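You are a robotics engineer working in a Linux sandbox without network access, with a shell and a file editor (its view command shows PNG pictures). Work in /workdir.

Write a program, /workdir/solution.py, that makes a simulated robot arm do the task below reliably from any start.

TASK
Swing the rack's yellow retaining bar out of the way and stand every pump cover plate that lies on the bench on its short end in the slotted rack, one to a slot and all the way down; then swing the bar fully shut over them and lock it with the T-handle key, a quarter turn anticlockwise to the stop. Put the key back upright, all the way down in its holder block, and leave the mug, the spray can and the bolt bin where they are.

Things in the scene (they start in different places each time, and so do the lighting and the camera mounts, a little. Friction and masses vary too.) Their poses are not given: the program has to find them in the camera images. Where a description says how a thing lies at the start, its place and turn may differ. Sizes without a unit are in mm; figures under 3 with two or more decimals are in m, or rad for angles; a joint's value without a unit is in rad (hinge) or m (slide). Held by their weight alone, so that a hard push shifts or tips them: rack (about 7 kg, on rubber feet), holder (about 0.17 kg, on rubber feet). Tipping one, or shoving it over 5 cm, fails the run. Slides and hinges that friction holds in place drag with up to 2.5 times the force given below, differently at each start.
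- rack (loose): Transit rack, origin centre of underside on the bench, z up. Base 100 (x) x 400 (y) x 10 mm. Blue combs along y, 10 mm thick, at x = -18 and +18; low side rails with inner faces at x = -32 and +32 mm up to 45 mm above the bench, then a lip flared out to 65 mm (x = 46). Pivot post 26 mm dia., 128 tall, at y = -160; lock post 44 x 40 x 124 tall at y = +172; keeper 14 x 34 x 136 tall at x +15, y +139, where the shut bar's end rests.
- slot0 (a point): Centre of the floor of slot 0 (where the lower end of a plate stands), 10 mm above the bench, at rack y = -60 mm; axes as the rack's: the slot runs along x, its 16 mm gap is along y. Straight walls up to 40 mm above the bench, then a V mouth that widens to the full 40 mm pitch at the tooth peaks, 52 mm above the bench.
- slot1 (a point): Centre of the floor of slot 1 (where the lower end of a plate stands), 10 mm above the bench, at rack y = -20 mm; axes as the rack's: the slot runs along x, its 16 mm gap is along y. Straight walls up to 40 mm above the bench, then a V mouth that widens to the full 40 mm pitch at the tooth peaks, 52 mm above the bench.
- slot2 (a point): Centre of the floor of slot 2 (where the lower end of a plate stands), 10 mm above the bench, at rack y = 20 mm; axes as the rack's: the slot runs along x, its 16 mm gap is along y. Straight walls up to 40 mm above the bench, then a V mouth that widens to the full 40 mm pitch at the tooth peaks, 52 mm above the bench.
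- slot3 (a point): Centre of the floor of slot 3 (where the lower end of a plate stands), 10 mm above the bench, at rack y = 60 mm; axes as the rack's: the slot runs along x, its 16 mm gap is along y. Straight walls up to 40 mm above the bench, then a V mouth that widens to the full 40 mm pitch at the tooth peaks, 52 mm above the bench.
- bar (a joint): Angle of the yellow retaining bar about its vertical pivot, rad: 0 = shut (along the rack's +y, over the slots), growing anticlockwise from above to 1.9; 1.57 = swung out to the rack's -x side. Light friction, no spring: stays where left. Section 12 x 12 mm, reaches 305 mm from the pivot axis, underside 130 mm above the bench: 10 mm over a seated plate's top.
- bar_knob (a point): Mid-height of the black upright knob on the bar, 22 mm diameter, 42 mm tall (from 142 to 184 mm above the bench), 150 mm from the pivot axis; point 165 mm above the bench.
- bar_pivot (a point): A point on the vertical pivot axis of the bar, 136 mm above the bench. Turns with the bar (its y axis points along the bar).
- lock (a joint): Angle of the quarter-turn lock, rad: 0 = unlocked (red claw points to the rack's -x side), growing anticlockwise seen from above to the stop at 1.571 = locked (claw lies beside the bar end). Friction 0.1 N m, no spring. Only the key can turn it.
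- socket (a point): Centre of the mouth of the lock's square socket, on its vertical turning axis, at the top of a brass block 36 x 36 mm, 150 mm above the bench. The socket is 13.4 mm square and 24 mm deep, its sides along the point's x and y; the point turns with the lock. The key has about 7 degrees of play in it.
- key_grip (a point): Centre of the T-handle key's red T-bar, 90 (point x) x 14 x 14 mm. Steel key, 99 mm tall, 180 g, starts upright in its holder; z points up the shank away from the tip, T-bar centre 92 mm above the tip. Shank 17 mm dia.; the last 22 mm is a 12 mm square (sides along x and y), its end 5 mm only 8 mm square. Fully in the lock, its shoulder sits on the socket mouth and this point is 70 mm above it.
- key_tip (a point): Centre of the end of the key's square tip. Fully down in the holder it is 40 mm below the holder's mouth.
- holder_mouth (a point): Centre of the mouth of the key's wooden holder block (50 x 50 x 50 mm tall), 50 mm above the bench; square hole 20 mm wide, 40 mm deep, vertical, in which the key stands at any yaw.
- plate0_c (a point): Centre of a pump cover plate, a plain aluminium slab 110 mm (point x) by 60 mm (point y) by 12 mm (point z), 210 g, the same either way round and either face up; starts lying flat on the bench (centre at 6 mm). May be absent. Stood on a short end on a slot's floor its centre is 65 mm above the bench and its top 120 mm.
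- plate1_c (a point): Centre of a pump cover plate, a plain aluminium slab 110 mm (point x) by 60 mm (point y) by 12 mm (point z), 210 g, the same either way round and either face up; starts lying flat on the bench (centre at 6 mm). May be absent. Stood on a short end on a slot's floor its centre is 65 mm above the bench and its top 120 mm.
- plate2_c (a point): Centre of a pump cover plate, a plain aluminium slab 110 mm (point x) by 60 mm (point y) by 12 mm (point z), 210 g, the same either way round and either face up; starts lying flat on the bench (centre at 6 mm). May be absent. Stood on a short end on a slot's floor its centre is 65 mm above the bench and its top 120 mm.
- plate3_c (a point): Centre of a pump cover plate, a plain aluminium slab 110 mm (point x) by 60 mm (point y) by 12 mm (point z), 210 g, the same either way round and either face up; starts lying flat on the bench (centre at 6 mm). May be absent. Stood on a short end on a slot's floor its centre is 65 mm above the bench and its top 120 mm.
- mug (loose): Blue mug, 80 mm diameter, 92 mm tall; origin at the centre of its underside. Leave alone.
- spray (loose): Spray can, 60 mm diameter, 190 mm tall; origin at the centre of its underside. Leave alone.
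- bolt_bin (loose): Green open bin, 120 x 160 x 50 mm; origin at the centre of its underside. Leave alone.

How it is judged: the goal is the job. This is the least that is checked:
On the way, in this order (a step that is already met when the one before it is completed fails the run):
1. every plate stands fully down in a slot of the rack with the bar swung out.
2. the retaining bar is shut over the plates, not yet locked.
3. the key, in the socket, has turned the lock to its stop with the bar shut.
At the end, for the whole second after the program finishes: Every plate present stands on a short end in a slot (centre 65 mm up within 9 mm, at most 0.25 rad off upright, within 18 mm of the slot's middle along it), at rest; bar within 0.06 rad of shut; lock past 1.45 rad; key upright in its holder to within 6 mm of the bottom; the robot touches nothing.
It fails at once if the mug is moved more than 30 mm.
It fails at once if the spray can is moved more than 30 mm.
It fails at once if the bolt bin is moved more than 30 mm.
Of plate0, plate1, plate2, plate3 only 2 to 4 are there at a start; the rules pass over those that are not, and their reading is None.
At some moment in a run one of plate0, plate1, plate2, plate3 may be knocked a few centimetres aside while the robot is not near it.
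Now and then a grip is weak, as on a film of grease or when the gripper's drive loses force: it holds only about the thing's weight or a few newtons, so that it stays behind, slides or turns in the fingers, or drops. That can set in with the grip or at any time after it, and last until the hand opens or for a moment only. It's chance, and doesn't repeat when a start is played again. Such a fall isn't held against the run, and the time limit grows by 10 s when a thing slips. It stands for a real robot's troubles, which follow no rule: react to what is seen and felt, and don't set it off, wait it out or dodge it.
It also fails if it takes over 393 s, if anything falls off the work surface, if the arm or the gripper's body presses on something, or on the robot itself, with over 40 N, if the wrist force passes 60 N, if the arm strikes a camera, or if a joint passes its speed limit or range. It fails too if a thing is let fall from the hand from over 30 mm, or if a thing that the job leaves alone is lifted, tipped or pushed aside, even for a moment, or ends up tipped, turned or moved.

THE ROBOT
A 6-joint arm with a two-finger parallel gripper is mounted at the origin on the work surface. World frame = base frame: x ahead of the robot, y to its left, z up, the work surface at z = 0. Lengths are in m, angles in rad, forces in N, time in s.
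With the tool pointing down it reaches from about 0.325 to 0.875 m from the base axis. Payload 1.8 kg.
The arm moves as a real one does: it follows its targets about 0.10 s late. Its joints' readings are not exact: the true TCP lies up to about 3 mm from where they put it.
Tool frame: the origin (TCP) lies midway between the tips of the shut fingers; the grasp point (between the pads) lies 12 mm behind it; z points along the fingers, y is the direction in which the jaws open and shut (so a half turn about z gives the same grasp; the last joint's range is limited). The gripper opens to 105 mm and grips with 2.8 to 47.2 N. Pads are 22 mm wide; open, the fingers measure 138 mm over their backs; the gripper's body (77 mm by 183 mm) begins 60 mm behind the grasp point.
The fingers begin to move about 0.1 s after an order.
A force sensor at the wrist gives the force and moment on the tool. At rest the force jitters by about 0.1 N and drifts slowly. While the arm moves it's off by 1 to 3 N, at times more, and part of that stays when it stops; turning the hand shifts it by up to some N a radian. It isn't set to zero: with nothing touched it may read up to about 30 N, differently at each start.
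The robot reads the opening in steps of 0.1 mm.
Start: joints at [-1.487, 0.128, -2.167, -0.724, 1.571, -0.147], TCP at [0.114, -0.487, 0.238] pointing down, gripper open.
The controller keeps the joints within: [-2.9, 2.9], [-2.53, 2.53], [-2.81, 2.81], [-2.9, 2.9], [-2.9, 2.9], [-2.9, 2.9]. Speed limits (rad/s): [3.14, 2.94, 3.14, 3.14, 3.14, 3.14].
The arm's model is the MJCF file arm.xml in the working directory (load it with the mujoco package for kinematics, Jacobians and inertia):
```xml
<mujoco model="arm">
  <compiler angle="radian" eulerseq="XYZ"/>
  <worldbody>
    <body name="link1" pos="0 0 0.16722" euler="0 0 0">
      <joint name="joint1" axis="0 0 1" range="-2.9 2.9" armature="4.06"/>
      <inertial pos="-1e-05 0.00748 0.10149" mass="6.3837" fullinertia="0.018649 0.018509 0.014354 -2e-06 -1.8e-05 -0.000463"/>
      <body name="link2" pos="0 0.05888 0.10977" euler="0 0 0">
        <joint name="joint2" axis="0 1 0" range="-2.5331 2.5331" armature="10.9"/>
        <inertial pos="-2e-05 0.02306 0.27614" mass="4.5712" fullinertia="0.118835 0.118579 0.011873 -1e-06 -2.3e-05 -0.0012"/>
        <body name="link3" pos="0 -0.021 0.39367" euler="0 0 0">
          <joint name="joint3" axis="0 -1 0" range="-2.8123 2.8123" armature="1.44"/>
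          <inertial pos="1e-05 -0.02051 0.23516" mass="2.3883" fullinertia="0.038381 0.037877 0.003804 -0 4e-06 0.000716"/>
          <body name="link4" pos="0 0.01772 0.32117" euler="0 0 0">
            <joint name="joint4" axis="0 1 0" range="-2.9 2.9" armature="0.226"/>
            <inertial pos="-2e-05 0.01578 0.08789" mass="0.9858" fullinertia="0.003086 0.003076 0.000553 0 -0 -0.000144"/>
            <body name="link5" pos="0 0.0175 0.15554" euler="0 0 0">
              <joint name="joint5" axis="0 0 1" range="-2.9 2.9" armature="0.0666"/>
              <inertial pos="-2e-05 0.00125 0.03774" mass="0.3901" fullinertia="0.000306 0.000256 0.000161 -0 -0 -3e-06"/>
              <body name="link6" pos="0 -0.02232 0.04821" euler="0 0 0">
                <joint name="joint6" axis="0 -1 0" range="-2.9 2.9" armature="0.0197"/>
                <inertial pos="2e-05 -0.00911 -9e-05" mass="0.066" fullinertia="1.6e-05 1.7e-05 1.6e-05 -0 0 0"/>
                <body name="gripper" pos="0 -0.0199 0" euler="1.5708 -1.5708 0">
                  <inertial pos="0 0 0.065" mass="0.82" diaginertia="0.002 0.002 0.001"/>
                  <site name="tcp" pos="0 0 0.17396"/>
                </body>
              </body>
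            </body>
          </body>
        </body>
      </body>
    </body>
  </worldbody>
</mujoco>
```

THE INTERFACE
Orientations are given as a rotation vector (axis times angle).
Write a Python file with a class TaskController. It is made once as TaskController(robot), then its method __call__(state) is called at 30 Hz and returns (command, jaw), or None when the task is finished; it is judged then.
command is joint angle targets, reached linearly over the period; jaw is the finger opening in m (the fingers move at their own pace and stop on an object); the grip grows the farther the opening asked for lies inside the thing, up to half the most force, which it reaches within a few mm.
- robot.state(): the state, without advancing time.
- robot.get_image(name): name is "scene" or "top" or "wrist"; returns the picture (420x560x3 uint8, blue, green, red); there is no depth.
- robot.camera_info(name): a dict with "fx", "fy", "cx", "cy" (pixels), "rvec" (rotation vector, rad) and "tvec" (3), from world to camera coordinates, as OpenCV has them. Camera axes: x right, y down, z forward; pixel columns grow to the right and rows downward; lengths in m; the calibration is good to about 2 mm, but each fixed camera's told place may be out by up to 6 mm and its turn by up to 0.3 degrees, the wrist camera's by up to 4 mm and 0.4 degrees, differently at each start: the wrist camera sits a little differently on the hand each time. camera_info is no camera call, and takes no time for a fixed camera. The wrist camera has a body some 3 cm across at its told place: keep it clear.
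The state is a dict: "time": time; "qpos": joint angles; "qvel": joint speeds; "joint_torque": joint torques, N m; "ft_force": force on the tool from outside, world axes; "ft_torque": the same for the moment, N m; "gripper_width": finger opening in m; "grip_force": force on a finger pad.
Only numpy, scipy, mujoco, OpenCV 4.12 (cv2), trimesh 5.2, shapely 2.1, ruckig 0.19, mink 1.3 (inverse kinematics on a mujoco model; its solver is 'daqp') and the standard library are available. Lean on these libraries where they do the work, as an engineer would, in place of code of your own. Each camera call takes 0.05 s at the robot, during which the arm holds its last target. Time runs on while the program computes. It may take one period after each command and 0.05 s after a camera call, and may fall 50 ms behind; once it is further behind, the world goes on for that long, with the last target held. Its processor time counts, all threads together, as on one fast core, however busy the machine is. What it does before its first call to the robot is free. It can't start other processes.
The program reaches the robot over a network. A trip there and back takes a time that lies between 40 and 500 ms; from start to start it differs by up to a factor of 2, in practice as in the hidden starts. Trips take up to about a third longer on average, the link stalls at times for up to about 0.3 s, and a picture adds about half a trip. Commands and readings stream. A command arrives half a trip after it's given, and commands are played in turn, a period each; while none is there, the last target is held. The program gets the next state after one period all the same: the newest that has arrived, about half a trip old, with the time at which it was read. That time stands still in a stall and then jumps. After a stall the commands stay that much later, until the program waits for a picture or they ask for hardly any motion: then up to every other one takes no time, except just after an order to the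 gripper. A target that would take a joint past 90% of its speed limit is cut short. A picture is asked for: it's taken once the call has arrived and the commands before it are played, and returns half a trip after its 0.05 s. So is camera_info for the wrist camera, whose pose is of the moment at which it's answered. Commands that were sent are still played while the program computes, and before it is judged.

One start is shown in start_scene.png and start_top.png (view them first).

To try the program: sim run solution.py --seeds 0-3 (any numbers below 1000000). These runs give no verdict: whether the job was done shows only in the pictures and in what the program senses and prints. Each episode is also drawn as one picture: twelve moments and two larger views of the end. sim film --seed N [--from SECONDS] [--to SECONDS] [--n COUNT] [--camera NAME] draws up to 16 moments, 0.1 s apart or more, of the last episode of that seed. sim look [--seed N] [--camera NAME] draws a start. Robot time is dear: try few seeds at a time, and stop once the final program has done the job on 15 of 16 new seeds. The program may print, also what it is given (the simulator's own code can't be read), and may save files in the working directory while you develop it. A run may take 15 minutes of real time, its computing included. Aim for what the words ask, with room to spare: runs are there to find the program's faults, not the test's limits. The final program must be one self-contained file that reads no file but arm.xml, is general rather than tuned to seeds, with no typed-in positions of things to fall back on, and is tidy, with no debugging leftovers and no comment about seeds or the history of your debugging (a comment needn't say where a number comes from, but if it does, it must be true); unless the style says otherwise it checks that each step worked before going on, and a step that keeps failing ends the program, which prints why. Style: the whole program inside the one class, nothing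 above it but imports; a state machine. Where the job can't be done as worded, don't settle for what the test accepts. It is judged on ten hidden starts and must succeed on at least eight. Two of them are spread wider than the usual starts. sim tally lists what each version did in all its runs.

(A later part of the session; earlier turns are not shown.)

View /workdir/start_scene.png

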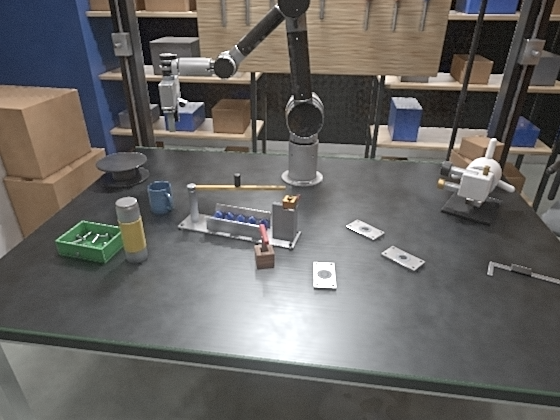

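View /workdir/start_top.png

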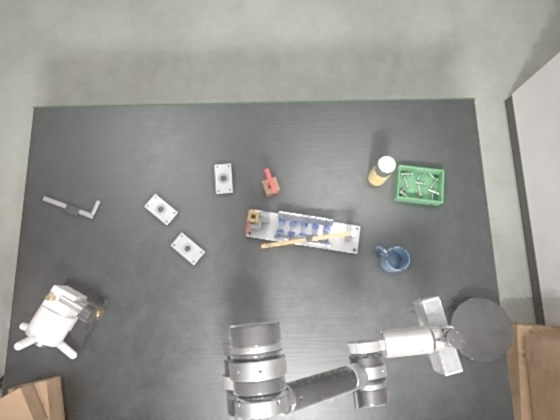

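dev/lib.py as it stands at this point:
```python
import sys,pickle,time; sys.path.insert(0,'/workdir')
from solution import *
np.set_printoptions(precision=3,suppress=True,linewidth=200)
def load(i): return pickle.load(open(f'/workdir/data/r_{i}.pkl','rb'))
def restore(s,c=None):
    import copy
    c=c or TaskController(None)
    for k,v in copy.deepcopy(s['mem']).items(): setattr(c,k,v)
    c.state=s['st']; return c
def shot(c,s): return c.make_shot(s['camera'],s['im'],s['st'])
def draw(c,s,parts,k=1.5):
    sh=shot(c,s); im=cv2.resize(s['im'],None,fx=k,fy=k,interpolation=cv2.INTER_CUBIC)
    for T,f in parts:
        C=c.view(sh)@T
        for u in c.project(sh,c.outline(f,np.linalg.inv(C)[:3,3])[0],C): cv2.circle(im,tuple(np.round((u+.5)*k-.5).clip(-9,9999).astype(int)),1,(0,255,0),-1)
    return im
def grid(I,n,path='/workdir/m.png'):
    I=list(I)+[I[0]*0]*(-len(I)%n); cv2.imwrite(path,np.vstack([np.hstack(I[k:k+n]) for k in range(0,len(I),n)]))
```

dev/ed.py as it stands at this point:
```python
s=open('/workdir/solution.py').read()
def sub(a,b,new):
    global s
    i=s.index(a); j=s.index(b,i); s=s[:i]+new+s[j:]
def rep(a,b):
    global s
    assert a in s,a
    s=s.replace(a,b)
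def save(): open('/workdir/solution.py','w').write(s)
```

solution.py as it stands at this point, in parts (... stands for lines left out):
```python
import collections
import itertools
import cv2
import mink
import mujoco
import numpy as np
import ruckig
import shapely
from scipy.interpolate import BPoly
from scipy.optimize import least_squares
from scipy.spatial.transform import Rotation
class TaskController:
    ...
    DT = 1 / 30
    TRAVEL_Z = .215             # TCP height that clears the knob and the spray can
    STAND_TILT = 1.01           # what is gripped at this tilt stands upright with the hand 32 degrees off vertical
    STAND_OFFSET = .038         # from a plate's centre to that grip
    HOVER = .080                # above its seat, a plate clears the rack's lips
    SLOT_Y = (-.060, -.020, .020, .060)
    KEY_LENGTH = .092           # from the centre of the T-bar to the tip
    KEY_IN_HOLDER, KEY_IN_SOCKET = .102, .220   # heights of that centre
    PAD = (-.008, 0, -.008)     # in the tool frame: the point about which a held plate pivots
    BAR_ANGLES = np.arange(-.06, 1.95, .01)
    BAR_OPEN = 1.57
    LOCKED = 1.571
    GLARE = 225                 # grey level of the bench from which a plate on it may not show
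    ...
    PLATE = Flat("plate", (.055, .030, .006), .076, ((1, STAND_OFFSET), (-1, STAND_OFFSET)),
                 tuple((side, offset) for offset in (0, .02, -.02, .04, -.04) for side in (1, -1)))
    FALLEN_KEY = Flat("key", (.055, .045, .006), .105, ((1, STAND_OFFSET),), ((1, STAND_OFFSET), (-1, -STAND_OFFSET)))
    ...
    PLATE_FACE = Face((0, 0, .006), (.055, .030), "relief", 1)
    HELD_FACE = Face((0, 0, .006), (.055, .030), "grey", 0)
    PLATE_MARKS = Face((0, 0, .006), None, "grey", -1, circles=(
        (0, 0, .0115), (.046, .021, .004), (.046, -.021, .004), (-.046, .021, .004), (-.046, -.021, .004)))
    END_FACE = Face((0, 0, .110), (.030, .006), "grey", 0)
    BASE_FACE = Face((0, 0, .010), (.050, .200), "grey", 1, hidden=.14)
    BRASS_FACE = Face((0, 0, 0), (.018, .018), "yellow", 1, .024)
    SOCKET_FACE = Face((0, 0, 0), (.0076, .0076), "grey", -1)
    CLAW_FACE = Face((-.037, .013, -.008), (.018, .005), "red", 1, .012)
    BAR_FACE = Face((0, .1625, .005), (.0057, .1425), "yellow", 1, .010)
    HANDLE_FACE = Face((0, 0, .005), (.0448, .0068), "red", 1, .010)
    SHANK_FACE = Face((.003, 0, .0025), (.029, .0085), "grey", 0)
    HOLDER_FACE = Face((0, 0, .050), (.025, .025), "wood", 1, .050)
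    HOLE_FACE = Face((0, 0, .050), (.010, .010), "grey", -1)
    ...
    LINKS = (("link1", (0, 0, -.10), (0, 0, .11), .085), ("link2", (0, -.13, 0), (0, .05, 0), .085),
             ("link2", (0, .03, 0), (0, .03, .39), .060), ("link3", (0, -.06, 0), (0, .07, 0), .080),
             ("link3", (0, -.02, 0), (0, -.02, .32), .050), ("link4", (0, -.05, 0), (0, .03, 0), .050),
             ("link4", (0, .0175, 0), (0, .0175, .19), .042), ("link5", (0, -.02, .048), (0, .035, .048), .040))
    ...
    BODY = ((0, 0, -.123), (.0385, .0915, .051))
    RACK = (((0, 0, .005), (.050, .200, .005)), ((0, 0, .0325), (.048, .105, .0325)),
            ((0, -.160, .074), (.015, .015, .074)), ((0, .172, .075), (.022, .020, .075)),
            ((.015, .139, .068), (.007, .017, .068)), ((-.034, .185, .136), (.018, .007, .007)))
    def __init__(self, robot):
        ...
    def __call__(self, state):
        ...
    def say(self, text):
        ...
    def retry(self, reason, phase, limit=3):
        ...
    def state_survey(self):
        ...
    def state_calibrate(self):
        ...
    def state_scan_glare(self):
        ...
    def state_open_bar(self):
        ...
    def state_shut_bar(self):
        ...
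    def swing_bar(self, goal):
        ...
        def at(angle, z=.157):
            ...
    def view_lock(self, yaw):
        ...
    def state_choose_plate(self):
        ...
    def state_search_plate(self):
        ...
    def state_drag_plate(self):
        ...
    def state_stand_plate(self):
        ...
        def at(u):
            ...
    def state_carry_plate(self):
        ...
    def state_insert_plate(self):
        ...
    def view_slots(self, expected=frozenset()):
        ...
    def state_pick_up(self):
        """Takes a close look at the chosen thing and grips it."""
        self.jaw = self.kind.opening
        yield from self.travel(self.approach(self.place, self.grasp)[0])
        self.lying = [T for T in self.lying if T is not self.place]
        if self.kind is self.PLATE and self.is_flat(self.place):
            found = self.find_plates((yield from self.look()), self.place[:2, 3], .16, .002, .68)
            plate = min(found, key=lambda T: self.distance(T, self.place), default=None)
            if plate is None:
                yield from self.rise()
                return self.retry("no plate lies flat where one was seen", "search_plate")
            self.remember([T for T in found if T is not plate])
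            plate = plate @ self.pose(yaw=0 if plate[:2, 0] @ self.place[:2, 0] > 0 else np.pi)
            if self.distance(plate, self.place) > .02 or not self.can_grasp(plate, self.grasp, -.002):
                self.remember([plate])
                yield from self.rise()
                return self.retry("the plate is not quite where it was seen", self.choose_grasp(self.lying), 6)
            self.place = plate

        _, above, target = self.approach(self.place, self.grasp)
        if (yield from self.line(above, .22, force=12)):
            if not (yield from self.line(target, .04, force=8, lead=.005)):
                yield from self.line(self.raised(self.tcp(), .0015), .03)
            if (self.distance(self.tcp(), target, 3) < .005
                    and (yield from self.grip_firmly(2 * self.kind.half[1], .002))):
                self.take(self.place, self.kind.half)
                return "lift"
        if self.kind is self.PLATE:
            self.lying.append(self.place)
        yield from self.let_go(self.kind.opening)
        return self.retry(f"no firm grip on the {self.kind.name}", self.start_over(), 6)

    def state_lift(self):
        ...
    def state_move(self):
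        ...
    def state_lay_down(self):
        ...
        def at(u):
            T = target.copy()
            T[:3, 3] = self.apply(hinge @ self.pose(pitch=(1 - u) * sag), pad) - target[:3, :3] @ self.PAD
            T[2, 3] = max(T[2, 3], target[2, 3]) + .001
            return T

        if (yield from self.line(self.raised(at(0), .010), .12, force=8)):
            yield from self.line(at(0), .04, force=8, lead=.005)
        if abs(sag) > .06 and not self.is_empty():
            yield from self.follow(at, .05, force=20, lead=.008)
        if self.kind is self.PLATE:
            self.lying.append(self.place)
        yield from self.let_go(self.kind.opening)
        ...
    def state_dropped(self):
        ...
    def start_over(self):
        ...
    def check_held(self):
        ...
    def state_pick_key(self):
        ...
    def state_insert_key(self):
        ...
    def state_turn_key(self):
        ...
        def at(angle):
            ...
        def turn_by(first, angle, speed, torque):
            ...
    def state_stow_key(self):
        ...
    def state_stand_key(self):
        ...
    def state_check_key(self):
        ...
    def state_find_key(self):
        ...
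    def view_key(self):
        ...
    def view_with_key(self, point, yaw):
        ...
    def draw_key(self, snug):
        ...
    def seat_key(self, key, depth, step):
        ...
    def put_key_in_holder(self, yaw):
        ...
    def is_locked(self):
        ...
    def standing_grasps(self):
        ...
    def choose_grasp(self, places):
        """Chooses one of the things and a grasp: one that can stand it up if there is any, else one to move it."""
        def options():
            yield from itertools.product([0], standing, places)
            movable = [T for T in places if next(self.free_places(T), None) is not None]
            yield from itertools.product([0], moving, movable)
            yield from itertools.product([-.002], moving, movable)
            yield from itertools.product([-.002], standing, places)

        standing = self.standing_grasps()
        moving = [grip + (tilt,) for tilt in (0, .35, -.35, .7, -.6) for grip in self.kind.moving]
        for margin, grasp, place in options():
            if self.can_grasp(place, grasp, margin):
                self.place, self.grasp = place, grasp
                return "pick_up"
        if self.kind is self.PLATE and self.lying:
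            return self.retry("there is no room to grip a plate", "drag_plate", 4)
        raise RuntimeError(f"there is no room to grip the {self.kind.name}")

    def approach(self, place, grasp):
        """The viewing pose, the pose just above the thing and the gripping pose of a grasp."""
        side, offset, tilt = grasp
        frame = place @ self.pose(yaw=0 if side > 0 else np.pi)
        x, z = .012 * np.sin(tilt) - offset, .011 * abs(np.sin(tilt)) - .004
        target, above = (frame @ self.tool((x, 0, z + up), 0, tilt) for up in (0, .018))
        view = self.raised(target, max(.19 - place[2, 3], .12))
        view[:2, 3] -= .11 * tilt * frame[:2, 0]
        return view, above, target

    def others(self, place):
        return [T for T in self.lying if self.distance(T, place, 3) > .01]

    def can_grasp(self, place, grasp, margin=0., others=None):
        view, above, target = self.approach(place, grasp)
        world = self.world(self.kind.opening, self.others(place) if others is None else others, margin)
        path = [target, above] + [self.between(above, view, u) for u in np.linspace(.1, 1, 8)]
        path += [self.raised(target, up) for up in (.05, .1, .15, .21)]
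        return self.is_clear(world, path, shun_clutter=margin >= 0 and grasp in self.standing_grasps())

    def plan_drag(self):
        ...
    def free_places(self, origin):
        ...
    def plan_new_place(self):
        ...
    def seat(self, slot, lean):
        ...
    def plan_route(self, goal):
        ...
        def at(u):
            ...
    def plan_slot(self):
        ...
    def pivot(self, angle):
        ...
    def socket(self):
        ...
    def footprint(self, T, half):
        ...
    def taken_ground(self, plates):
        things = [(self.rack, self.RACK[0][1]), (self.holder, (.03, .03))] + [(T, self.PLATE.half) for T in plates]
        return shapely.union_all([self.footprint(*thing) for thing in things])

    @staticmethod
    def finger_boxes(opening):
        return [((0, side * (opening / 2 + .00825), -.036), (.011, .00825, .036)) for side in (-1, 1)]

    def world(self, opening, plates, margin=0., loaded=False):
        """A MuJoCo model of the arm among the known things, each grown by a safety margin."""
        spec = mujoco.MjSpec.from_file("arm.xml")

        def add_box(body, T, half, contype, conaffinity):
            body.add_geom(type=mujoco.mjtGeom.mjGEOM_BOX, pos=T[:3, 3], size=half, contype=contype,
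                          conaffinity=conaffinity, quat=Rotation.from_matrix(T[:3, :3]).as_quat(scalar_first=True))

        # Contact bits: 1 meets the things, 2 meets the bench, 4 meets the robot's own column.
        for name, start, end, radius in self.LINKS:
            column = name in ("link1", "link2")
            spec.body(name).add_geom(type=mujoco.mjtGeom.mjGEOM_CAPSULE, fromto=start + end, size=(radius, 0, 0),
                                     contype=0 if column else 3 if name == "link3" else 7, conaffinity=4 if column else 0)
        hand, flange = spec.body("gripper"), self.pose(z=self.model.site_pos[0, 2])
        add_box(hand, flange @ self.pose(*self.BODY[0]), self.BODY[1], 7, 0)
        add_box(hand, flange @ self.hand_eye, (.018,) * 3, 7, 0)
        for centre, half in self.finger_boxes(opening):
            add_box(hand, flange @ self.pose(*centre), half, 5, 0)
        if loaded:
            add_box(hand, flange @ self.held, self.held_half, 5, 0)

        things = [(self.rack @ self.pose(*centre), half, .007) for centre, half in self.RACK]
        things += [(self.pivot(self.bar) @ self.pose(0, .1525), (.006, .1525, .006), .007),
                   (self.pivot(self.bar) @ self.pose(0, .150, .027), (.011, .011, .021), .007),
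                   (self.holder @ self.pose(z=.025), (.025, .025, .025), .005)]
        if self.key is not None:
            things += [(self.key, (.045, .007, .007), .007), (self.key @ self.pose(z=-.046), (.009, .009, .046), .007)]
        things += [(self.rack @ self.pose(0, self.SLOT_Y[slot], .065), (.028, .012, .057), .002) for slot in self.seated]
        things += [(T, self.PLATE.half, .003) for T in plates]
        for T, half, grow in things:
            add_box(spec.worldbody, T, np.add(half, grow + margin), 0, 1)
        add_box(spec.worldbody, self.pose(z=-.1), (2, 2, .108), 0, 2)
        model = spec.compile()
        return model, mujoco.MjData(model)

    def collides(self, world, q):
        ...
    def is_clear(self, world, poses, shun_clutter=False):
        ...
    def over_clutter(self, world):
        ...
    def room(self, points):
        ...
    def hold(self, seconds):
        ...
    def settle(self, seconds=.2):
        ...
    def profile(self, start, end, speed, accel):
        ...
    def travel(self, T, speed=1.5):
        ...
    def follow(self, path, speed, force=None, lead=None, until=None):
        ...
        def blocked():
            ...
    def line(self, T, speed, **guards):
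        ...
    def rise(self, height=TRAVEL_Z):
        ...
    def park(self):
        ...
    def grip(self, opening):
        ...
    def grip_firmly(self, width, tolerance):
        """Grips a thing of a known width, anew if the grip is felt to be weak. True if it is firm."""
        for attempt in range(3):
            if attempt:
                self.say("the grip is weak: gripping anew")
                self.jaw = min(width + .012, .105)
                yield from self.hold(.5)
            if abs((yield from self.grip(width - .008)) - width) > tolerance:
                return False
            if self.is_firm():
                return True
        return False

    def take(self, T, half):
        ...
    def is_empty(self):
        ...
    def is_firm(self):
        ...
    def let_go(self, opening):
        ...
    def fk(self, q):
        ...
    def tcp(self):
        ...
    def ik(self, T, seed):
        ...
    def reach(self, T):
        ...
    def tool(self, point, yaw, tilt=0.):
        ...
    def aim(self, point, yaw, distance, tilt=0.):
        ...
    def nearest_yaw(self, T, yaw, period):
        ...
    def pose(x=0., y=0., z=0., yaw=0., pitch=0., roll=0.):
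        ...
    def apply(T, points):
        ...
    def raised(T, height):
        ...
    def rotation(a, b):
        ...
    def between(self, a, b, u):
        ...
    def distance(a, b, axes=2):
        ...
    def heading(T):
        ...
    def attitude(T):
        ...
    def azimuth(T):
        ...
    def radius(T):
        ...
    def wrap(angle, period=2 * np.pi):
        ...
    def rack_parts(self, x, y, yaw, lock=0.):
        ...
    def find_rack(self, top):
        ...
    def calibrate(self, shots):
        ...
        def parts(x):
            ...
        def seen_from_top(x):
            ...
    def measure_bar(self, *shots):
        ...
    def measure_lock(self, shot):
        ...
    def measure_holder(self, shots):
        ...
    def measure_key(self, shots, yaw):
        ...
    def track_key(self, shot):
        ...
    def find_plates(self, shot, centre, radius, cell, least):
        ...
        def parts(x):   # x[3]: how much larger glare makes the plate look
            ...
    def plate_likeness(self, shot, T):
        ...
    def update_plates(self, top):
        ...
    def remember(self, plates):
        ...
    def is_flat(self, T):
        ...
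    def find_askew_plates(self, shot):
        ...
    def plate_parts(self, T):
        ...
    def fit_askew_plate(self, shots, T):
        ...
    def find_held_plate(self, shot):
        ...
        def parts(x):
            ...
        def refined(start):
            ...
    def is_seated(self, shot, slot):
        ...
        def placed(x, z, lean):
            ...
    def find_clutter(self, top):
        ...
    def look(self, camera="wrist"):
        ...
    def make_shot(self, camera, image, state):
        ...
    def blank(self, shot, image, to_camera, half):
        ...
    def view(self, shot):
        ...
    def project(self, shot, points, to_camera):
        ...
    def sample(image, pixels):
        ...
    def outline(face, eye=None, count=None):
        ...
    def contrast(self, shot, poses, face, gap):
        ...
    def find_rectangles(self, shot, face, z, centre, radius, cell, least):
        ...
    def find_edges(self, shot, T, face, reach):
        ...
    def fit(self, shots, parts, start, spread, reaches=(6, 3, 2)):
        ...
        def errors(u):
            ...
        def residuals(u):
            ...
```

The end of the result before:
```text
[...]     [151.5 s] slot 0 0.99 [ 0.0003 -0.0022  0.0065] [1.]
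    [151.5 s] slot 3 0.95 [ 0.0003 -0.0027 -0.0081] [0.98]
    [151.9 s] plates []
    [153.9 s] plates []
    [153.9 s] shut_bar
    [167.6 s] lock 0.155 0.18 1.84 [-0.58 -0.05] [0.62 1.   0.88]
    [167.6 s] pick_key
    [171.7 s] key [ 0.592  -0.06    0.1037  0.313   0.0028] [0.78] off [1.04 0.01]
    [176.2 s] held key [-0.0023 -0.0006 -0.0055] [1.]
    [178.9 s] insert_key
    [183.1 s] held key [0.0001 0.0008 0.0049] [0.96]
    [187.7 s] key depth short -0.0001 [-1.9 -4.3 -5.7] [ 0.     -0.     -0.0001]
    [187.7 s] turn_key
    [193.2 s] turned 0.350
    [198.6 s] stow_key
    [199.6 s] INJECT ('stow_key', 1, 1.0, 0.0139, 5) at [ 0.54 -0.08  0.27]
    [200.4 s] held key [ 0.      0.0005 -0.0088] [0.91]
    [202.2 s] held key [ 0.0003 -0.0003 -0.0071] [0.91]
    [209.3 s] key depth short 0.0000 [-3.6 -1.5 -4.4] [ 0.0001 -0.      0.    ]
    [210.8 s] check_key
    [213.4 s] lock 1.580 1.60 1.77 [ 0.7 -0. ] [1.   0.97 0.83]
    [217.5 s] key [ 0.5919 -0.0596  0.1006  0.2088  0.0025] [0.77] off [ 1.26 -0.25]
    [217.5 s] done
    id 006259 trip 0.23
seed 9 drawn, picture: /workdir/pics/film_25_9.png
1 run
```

```bash
cd /workdir && for k in 1.35 1.6; do cat solution.py dev/tail.py | sed "s/FAULTS=\[\]/FAULTS=[('carry_plate',1,$k,.066,.4),('carry_plate',3,$k+.9,.066,.4)]/" > dev/inj_$k.py; cat >> dev/inj_$k.py <<'EOF'
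    def state_shut_bar(s):
        yield
        return "done"
EOF
sim run dev/inj_$k.py --seeds 177 > data/o_inj$k.txt 2>&1 & done; wait; for k in 1.35 1.6; do grep -v -E "calib|holder \[|\] bar|slot [0-3] 0.[0-5]|pick_up$|lift$|choose_plate$|move$|lay_down$" data/o_inj$k.txt; done
```

```text
seed 177: ran (165.59 s, 6.72 s of it while the program computed)
  peaks (forces smoothed over 0.04 s; joint_speed as a share of its limit): {'wrist_N': 16.9, 'joint_speed': 0.65}
  printed:
    id 502994
    [  0.9 s] plates [([0.534, 0.297], 2.8), ([0.484, 0.096], 0.56)]
    [ 16.8 s] scan_glare
    [ 16.8 s] open_bar
    [ 29.3 s] plates [([0.529, 0.302], 2.8), ([0.479, 0.099], 0.56)]
    [ 37.5 s] held [ -0.6   1.2 -11.8] 0.89
    [ 39.5 s] held [-0.   0.1 -6.1] 0.89
    [ 39.5 s] the plate has to be laid down and gripped anew
    [ 44.1 s] plates [([0.529, 0.302], 2.8), ([0.47, 0.098], 1.78)]
    [ 54.3 s] held [ -0.1   0.5 -23.1] 0.82
    [ 54.3 s] stand_plate
    [ 56.7 s] held [ 0.1  0.5 15.8] 0.77
    [ 56.7 s] carry_plate
    [ 58.0 s] INJECT ('carry_plate', 1, 1.35, 0.066, 0.4) at [ 0.46 -0.1   0.17]
    [ 60.1 s] dropped
    [ 61.3 s] the plate left the fingers
    [ 61.7 s] plates [([0.574, 0.278], 2.8)]
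    [ 63.6 s] plates [([0.574, 0.278], 2.8), ([0.461, -0.169], 1.71)]
    [ 72.9 s] held [ -1.6   0.4 -16.9] 0.94
    [ 74.6 s] held [ -0.2  -0.2 -16.3] 0.92
    [ 74.6 s] the plate has to be laid down and gripped anew
    [ 79.1 s] plates [([0.563, 0.207], 2.32), ([0.461, -0.169], 1.71)]
    [ 89.2 s] held [  0.8   0.4 -19.6] 0.73
    [ 89.2 s] stand_plate
    [ 91.6 s] held [-0.1  1.7  9.4] 0.72
    [ 91.6 s] carry_plate
    [ 95.6 s] held [-0.3  0.2  7.4] 0.71
    [ 95.6 s] insert_plate
    [105.1 s] slot 3 0.96 [ 0.0004 -0.0022 -0.003 ] [0.98]
    [105.5 s] plates [([0.461, -0.169], 1.71)]
    [105.5 s] there is no room to grip a plate
    [105.5 s] drag_plate
    [118.1 s] plates []
    [120.0 s] plates [([0.412, -0.169], 1.75)]
    [129.0 s] held [ -2.2   0.6 -10.3] 0.92
    [130.3 s] held [-0.1  0.1 -1.7] 0.94
    [130.3 s] the plate has to be laid down and gripped anew
    [134.9 s] plates [([0.389, -0.159], 1.58)]
    [145.9 s] held [  0.3   1.1 -25.1] 0.62
    [145.9 s] stand_plate
    [148.7 s] held [-0.1  0.8 18.4] 0.61
    [148.7 s] carry_plate
    [151.6 s] held [ 0.  -0.   3.6] 0.58
    [151.6 s] insert_plate
    [161.5 s] slot 2 1.00 [ 0.0006 -0.003   0.0023] [1.]
    [161.5 s] slot 3 0.95 [ 0.0003 -0.0018  0.0018] [0.98]
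    [161.9 s] plates []
    [163.9 s] plates []
    [163.9 s] shut_bar
    [164.1 s] done
    id 502994 trip 0.2
seed 177 drawn, picture: /workdir/pics/film_28_177.png
1 run
seed 177: ran (133.89 s, 8.83 s of it while the program computed)
  peaks (forces smoothed over 0.04 s; joint_speed as a share of its limit): {'wrist_N': 12.22, 'joint_speed': 0.48}
  printed:
    id 570258
    [  0.9 s] plates [([0.534, 0.297], 2.8), ([0.484, 0.096], 0.56)]
    [ 17.4 s] scan_glare
    [ 17.4 s] open_bar
    [ 30.0 s] plates [([0.529, 0.301], 2.8), ([0.479, 0.099], 0.56)]
    [ 38.2 s] held [ -0.6   0.9 -12.9] 0.88
    [ 40.2 s] held [ 0.2 -0.4 -0.2] 0.8
    [ 40.2 s] the plate has to be laid down and gripped anew
    [ 44.8 s] plates [([0.529, 0.301], 2.8), ([0.47, 0.098], 1.78)]
    [ 55.0 s] held [  0.3  -0.  -18.1] 0.83
    [ 55.0 s] stand_plate
    [ 57.4 s] held [ 0.3  0.6 11.4] 0.88
    [ 57.4 s] carry_plate
    [ 59.0 s] INJECT ('carry_plate', 1, 1.6, 0.066, 0.4) at [ 0.51 -0.14  0.17]
    [ 60.7 s] dropped
    [ 61.9 s] the plate left the fingers
    [ 62.3 s] plates [([0.573, 0.277], 2.8)]
    [ 64.4 s] plates [([0.573, 0.277], 2.8)]
    [ 64.4 s] a plate is neither flat on the bench nor in a slot
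    [ 64.4 s] search_plate
    [ 66.8 s] slot 2 0.61 [-0.0012  0.0052  0.0602] [0.48]
    [ 72.7 s] there is no room to grip a plate
    [ 72.7 s] drag_plate
    [ 83.8 s] plates []
    [ 86.3 s] plates [([0.606, 0.277], 2.8)]
    [ 86.3 s] a plate is neither flat on the bench nor in a slot
    [ 86.3 s] search_plate
    [ 88.8 s] slot 1 0.62 [-0.0032 -0.0021  0.0945] [0.42]
    [ 96.1 s] there is no room to grip a plate
    [ 96.1 s] drag_plate
    [107.1 s] plates []
    [109.5 s] plates [([0.644, 0.277], 2.81)]
    [109.5 s] a plate is neither flat on the bench nor in a slot
    [109.5 s] search_plate
    [111.8 s] slot 1 0.61 [-0.003  -0.0015  0.0914] [0.4]
    [118.3 s] there is no room to grip a plate
    [118.3 s] drag_plate
    [129.8 s] plates []
    [132.2 s] plates [([0.677, 0.276], 2.81)]
    [132.2 s] giving up in choose_plate: a plate is neither flat on the bench nor in a slot, 4 times
    id 570258 trip 0.19
seed 177 drawn, picture: /workdir/pics/film_27_177.png
1 run
```

View /workdir/pics/film_27_177.png

```bash
cd /workdir && cat > dev/t17.py <<'EOF'
import sys; sys.path.insert(0,'dev')
from lib import *
S,L=load(570258); I=[]
ss=[s for s in S if s['phase']=='search_plate'][:6]
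for s in ss:
    c=restore(s); sh=shot(c,s); P=c.find_askew_plates(sh)
    for T in P: print(s['st']['time'],(np.linalg.inv(c.rack)@T)[:3].ravel())
    I.append(draw(c,s,[p for T in P for p in c.plate_parts(T)],1))
grid(I,3)
EOF
python3 dev/t17.py
```

View /workdir/m.png

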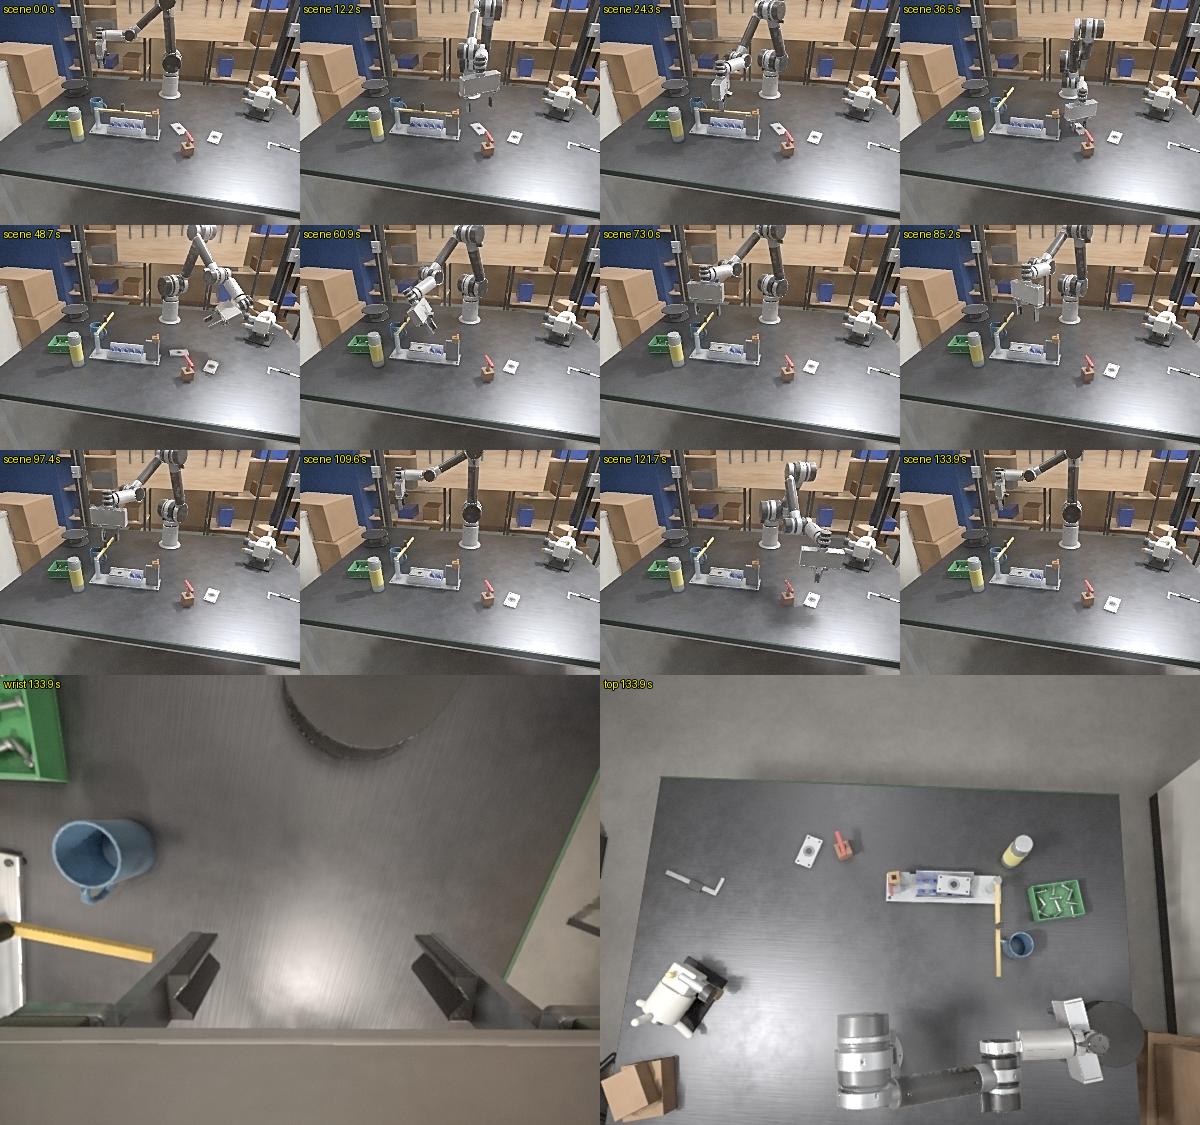

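```text
66.8 [ 0.079 -0.997  0.021  0.002  0.997  0.079 -0.011 -0.028  0.01   0.022  1.     0.057]
70.7 [ 0.08  -0.997 -0.007  0.002  0.997  0.08   0.008 -0.031 -0.007 -0.007  1.     0.055]
88.7583 [ 0.08  -0.997  0.014  0.003  0.997  0.08  -0.01  -0.029  0.008  0.015  1.     0.058]
```

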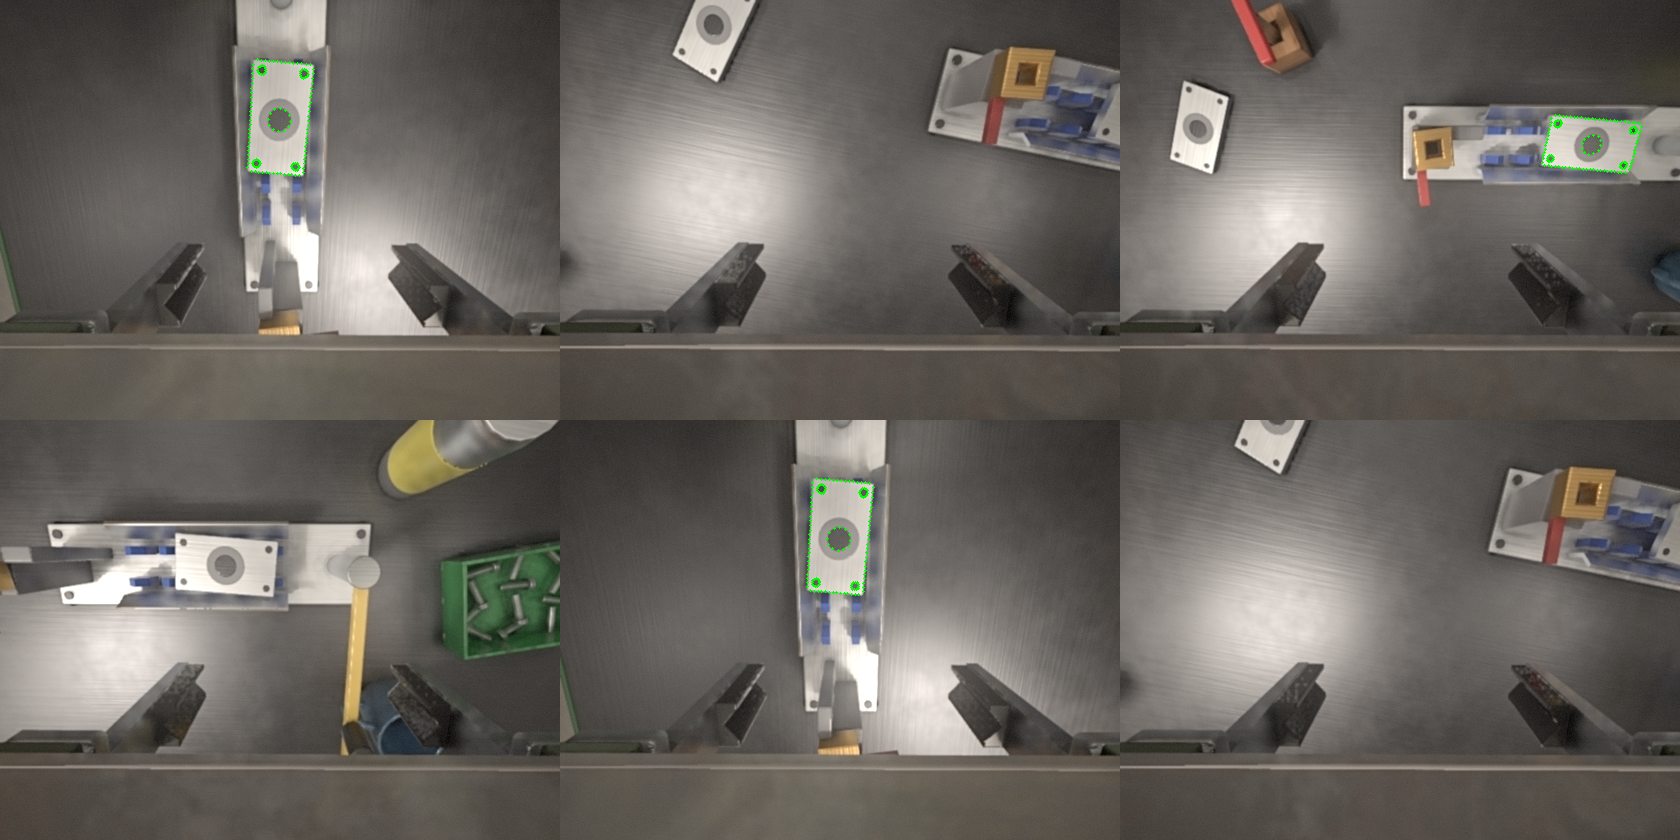

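```bash
cd /workdir && cat > /tmp/e.py <<'EOF'
import sys; sys.path.insert(0,'dev')
from ed import *
rep("if self.kind is self.PLATE and self.lying:","if self.kind is self.PLATE and all(map(self.is_flat, places)):")
rep('''.011 * abs(np.sin(tilt)) - .004
''','''.011 * abs(np.sin(tilt)) - (.004 if self.is_flat(place) else .001)
''')
rep('''        world = self.world(self.kind.opening, self.others(place) if others is None else others, margin)
''','''        world = self.world(self.opening(place), self.others(place) if others is None else others, margin,
                           tips=self.is_flat(place))
''')
rep('''    def others(self, place):''','''    def opening(self, place):
        """A plate that is not flat on the bench may lie between the rack's lips, where only the fingertips fit."""
        return self.kind.opening if self.is_flat(place) else .068

    def others(self, place):''')
rep('''        self.jaw = self.kind.opening
        yield from self.travel(self.approach''','''        self.jaw = self.opening(self.place)
        yield from self.travel(self.approach''')
rep('''        if self.kind is self.PLATE:
            self.lying.append(self.place)
        yield from self.let_go(self.kind.opening)
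        return self.retry(f"no firm''','''        if self.kind is self.PLATE and self.is_flat(self.place):
            self.lying.append(self.place)
        yield from self.let_go(self.opening(self.place))
        return self.retry(f"no firm''')
rep("margin=0., loaded=False):","margin=0., loaded=False, tips=True):")
rep('''            add_box(hand, flange @ self.pose(*centre), half, 5, 0)''','''            add_box(hand, flange @ self.pose(*centre) @ self.pose(z=0 if tips else -.018), half, 5, 0)''')
rep('''        """A MuJoCo model of the arm among the known things, each grown by a safety margin."""''','''        """A MuJoCo model of the arm, with or without load and fingertips, among the known things grown by a margin."""''')
rep('''                self.jaw = min(width + .012, .105)''','''                self.jaw = min(width + .008, .105)''')
save()
EOF
python3 /tmp/e.py; cat >> dev/t17.py <<'EOF'
s=ss[1]; c=restore(s); c.top=shot(c,S[0]); c.clutter=np.full((420,560),200,np.float32); P=c.find_askew_plates(shot(c,s)); print(c.choose_grasp(P),c.grasp)
EOF
python3 dev/t17.py | tail -1
k=1.6; cat solution.py dev/tail.py | sed "s/FAULTS=\[\]/FAULTS=[('carry_plate',1,$k,.066,.4)]/" > dev/inj_$k.py; cat >> dev/inj_$k.py <<'EOF'
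    def state_insert_plate(s):
        yield
        return "done"
EOF
sim run dev/inj_$k.py --seeds 177 > data/o_inj$k.txt 2>&1;  grep -v -E "calib|holder \[|\] bar|slot [0-3] 0.[0-5]" data/o_inj$k.txt
```

```text
drag_plate (-1, 0.038, 1.01)
seed 177: stopped at 76.87 s: the force at the wrist passed 60 N (76.87 s, 3.18 s of it while the program computed)
  peaks (forces smoothed over 0.04 s; joint_speed as a share of its limit): {'wrist_N': 60.6, 'joint_speed': 0.48}
  printed:
    id 687401
    [  0.9 s] plates [([0.534, 0.297], 2.8), ([0.484, 0.096], 0.56)]
    [ 16.5 s] scan_glare
    [ 16.5 s] open_bar
    [ 28.9 s] choose_plate
    [ 29.2 s] plates [([0.529, 0.301], 2.8), ([0.479, 0.099], 0.56)]
    [ 29.2 s] pick_up
    [ 36.1 s] lift
    [ 37.3 s] held [-0.7  1.3 -9.7] 0.88
    [ 37.3 s] move
    [ 39.4 s] held [ 0.1 -0.2  0.3] 0.89
    [ 39.4 s] the plate has to be laid down and gripped anew
    [ 39.4 s] lay_down
    [ 43.6 s] choose_plate
    [ 44.0 s] plates [([0.529, 0.301], 2.8), ([0.47, 0.098], 1.78)]
    [ 44.0 s] pick_up
    [ 52.9 s] lift
    [ 54.2 s] held [  0.3   0.3 -24.9] 0.84
    [ 54.2 s] stand_plate
    [ 56.6 s] held [ 0.1  0.7 17. ] 0.89
    [ 56.6 s] carry_plate
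    [ 58.0 s] INJECT ('carry_plate', 1, 1.6, 0.066, 0.4) at [ 0.51 -0.14  0.17]
    [ 60.0 s] dropped
    [ 61.1 s] the plate left the fingers
    [ 61.1 s] choose_plate
    [ 61.5 s] plates [([0.574, 0.278], 2.8)]
    [ 63.4 s] plates [([0.574, 0.278], 2.8)]
    [ 63.4 s] a plate is neither flat on the bench nor in a slot
    [ 63.4 s] search_plate
    [ 65.9 s] slot 0 0.65 [-0.0031  0.001  -0.1664] [0.62]
    [ 71.8 s] pick_up
seed 177 drawn, picture: /workdir/pics/film_29_177.png
1 run
```

```bash
cd /workdir && sim film --seed 177 --from 73 --to 76.9 --n 8 --camera wrist; sed -i 's/^s=ss\[1\]/s=ss[0]/' dev/t17.py; python3 dev/t17.py | tail -1
```

```text
picture: /workdir/pics/part_2_177.png
pick_up (1, 0, 0)
```

View /workdir/pics/part_2_177.png

View /workdir/pics/film_29_177.png

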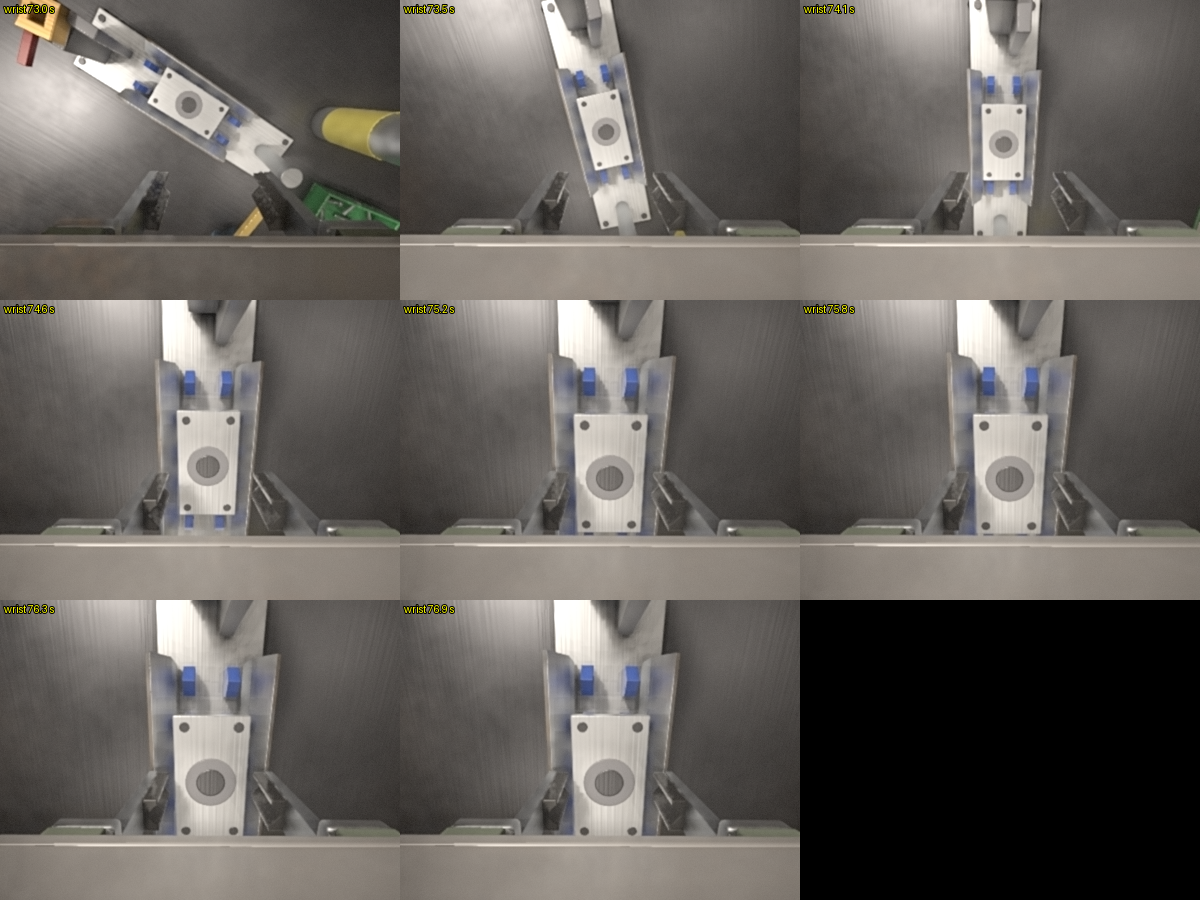

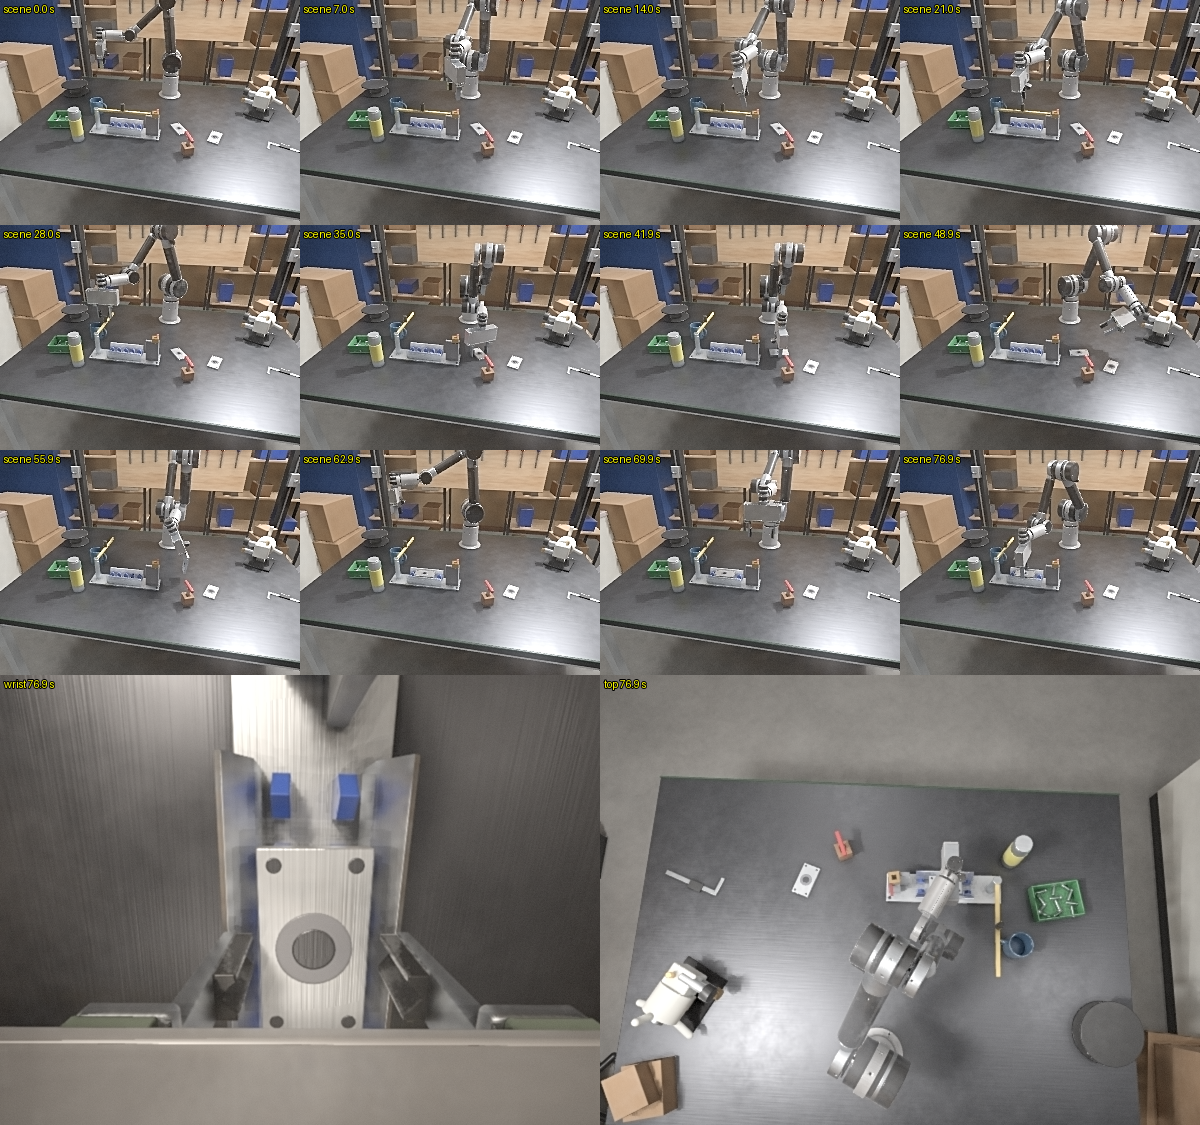

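```bash
cd /workdir && cat > /tmp/e.py <<'EOF'
import sys; sys.path.insert(0,'dev')
from ed import *
rep('''.011 * abs(np.sin(tilt)) - (.004 if self.is_flat(place) else .001)
''','''.011 * abs(np.sin(tilt)) - .004
''')
rep('''        world = self.world(self.opening(place), self.others(place) if others is None else others, margin,
                           tips=self.is_flat(place))
''','''        world = self.world(self.kind.opening, self.others(place) if others is None else others, margin)
''')
sub("    def opening(self, place):","    def others(self, place):","")
rep("self.opening(self.place)","self.kind.opening")
rep("margin=0., loaded=False, tips=True):","margin=0., loaded=False):")
rep(" @ self.pose(z=0 if tips else -.018)","")
rep('''        """A MuJoCo model of the arm, with or without load and fingertips, among the known things grown by a margin."""''','''        """A MuJoCo model of the arm among the known things, each grown by a safety margin."""''')
rep("min(width + .008, .105)","min(width + .012, .105)")
rep('''            if not (yield from self.line(target, .04, force=8, lead=.005)):''','''            if not (yield from self.line(target, .04, force=6, lead=.004 if self.is_flat(self.place) else .002)):''')
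save()
EOF
python3 /tmp/e.py; grep -n "lead=" solution.py; sed -n '/def state_search_plate/,/def state_drag_plate/p' solution.py
```

```text
214:        if (yield from self.line(at(start), .08, force=10, lead=.02)):
221:                    yield from self.follow(lambda u: at(slow + u * (goal - slow)), .03, force=6, lead=.003)
277:            yield from self.line(self.raised(start, -.004), .01, force=6, lead=.002)
335:            if not (yield from self.line(self.raised(target, height), speed, force=force, lead=lead)):
385:            if not (yield from self.line(target, .04, force=6, lead=.004 if self.is_flat(self.place) else .002)):
439:            yield from self.line(at(0), .04, force=8, lead=.005)
441:            yield from self.follow(at, .05, force=20, lead=.008)
480:        if (yield from self.line(target, .06, force=8, lead=.015)) and (yield from self.grip_firmly(.014, .003)):
605:        yield from self.line(self.raised(start, snug), .03, lead=.003)
620:                yield from self.line(T, .03, force=8, lead=.0035)
626:            yield from self.line(self.raised(T, depth + .004), .03, lead=.003)
935:    def follow(self, path, speed, force=None, lead=None, until=None):
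    def state_search_plate(self):
        """Looks for a plate that has fallen into a slot or come to lie askew."""
        yield from self.view_slots()
        if len(self.lying) + len(self.seated) >= self.total:
            return "choose_plate"
        yaw = self.heading(self.rack)
        middle, end = self.apply(self.rack, [(0, 0, .05), (0, .2, .05)])
        views = [(end, yaw, .38, 0), (middle, yaw, .34, 0), (middle, yaw - 1.57, .34, -.52),
                 (middle, yaw + 1.57, .34, -.52)]
        if self.place is not None:
            views.insert(0, (self.place[:3, 3], self.azimuth(self.place), .40, 0))
        self.jaw = .105
        for view in views:
            yield from self.travel(self.aim(*view))
            shot = yield from self.look()
            self.remember(self.find_plates(shot, view[0][:2], .35, .0025, .82))
            for plate in self.find_askew_plates(shot):
                yield from self.travel(self.aim(plate[:3, 3], view[1], .34, view[3]) @ self.pose(0, .06))
                plate, share = self.fit_askew_plate([shot, (yield from self.look())], plate)
                if share > .6 and not self.is_flat(plate):
                    self.lying = [T for T in self.lying if self.distance(T, plate) > .02]
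                    return self.choose_grasp([plate])
            if len(self.lying) + len(self.seated) >= self.total:
                return self.choose_grasp(self.lying)
        return "choose_plate"

    def state_drag_plate(self):
```

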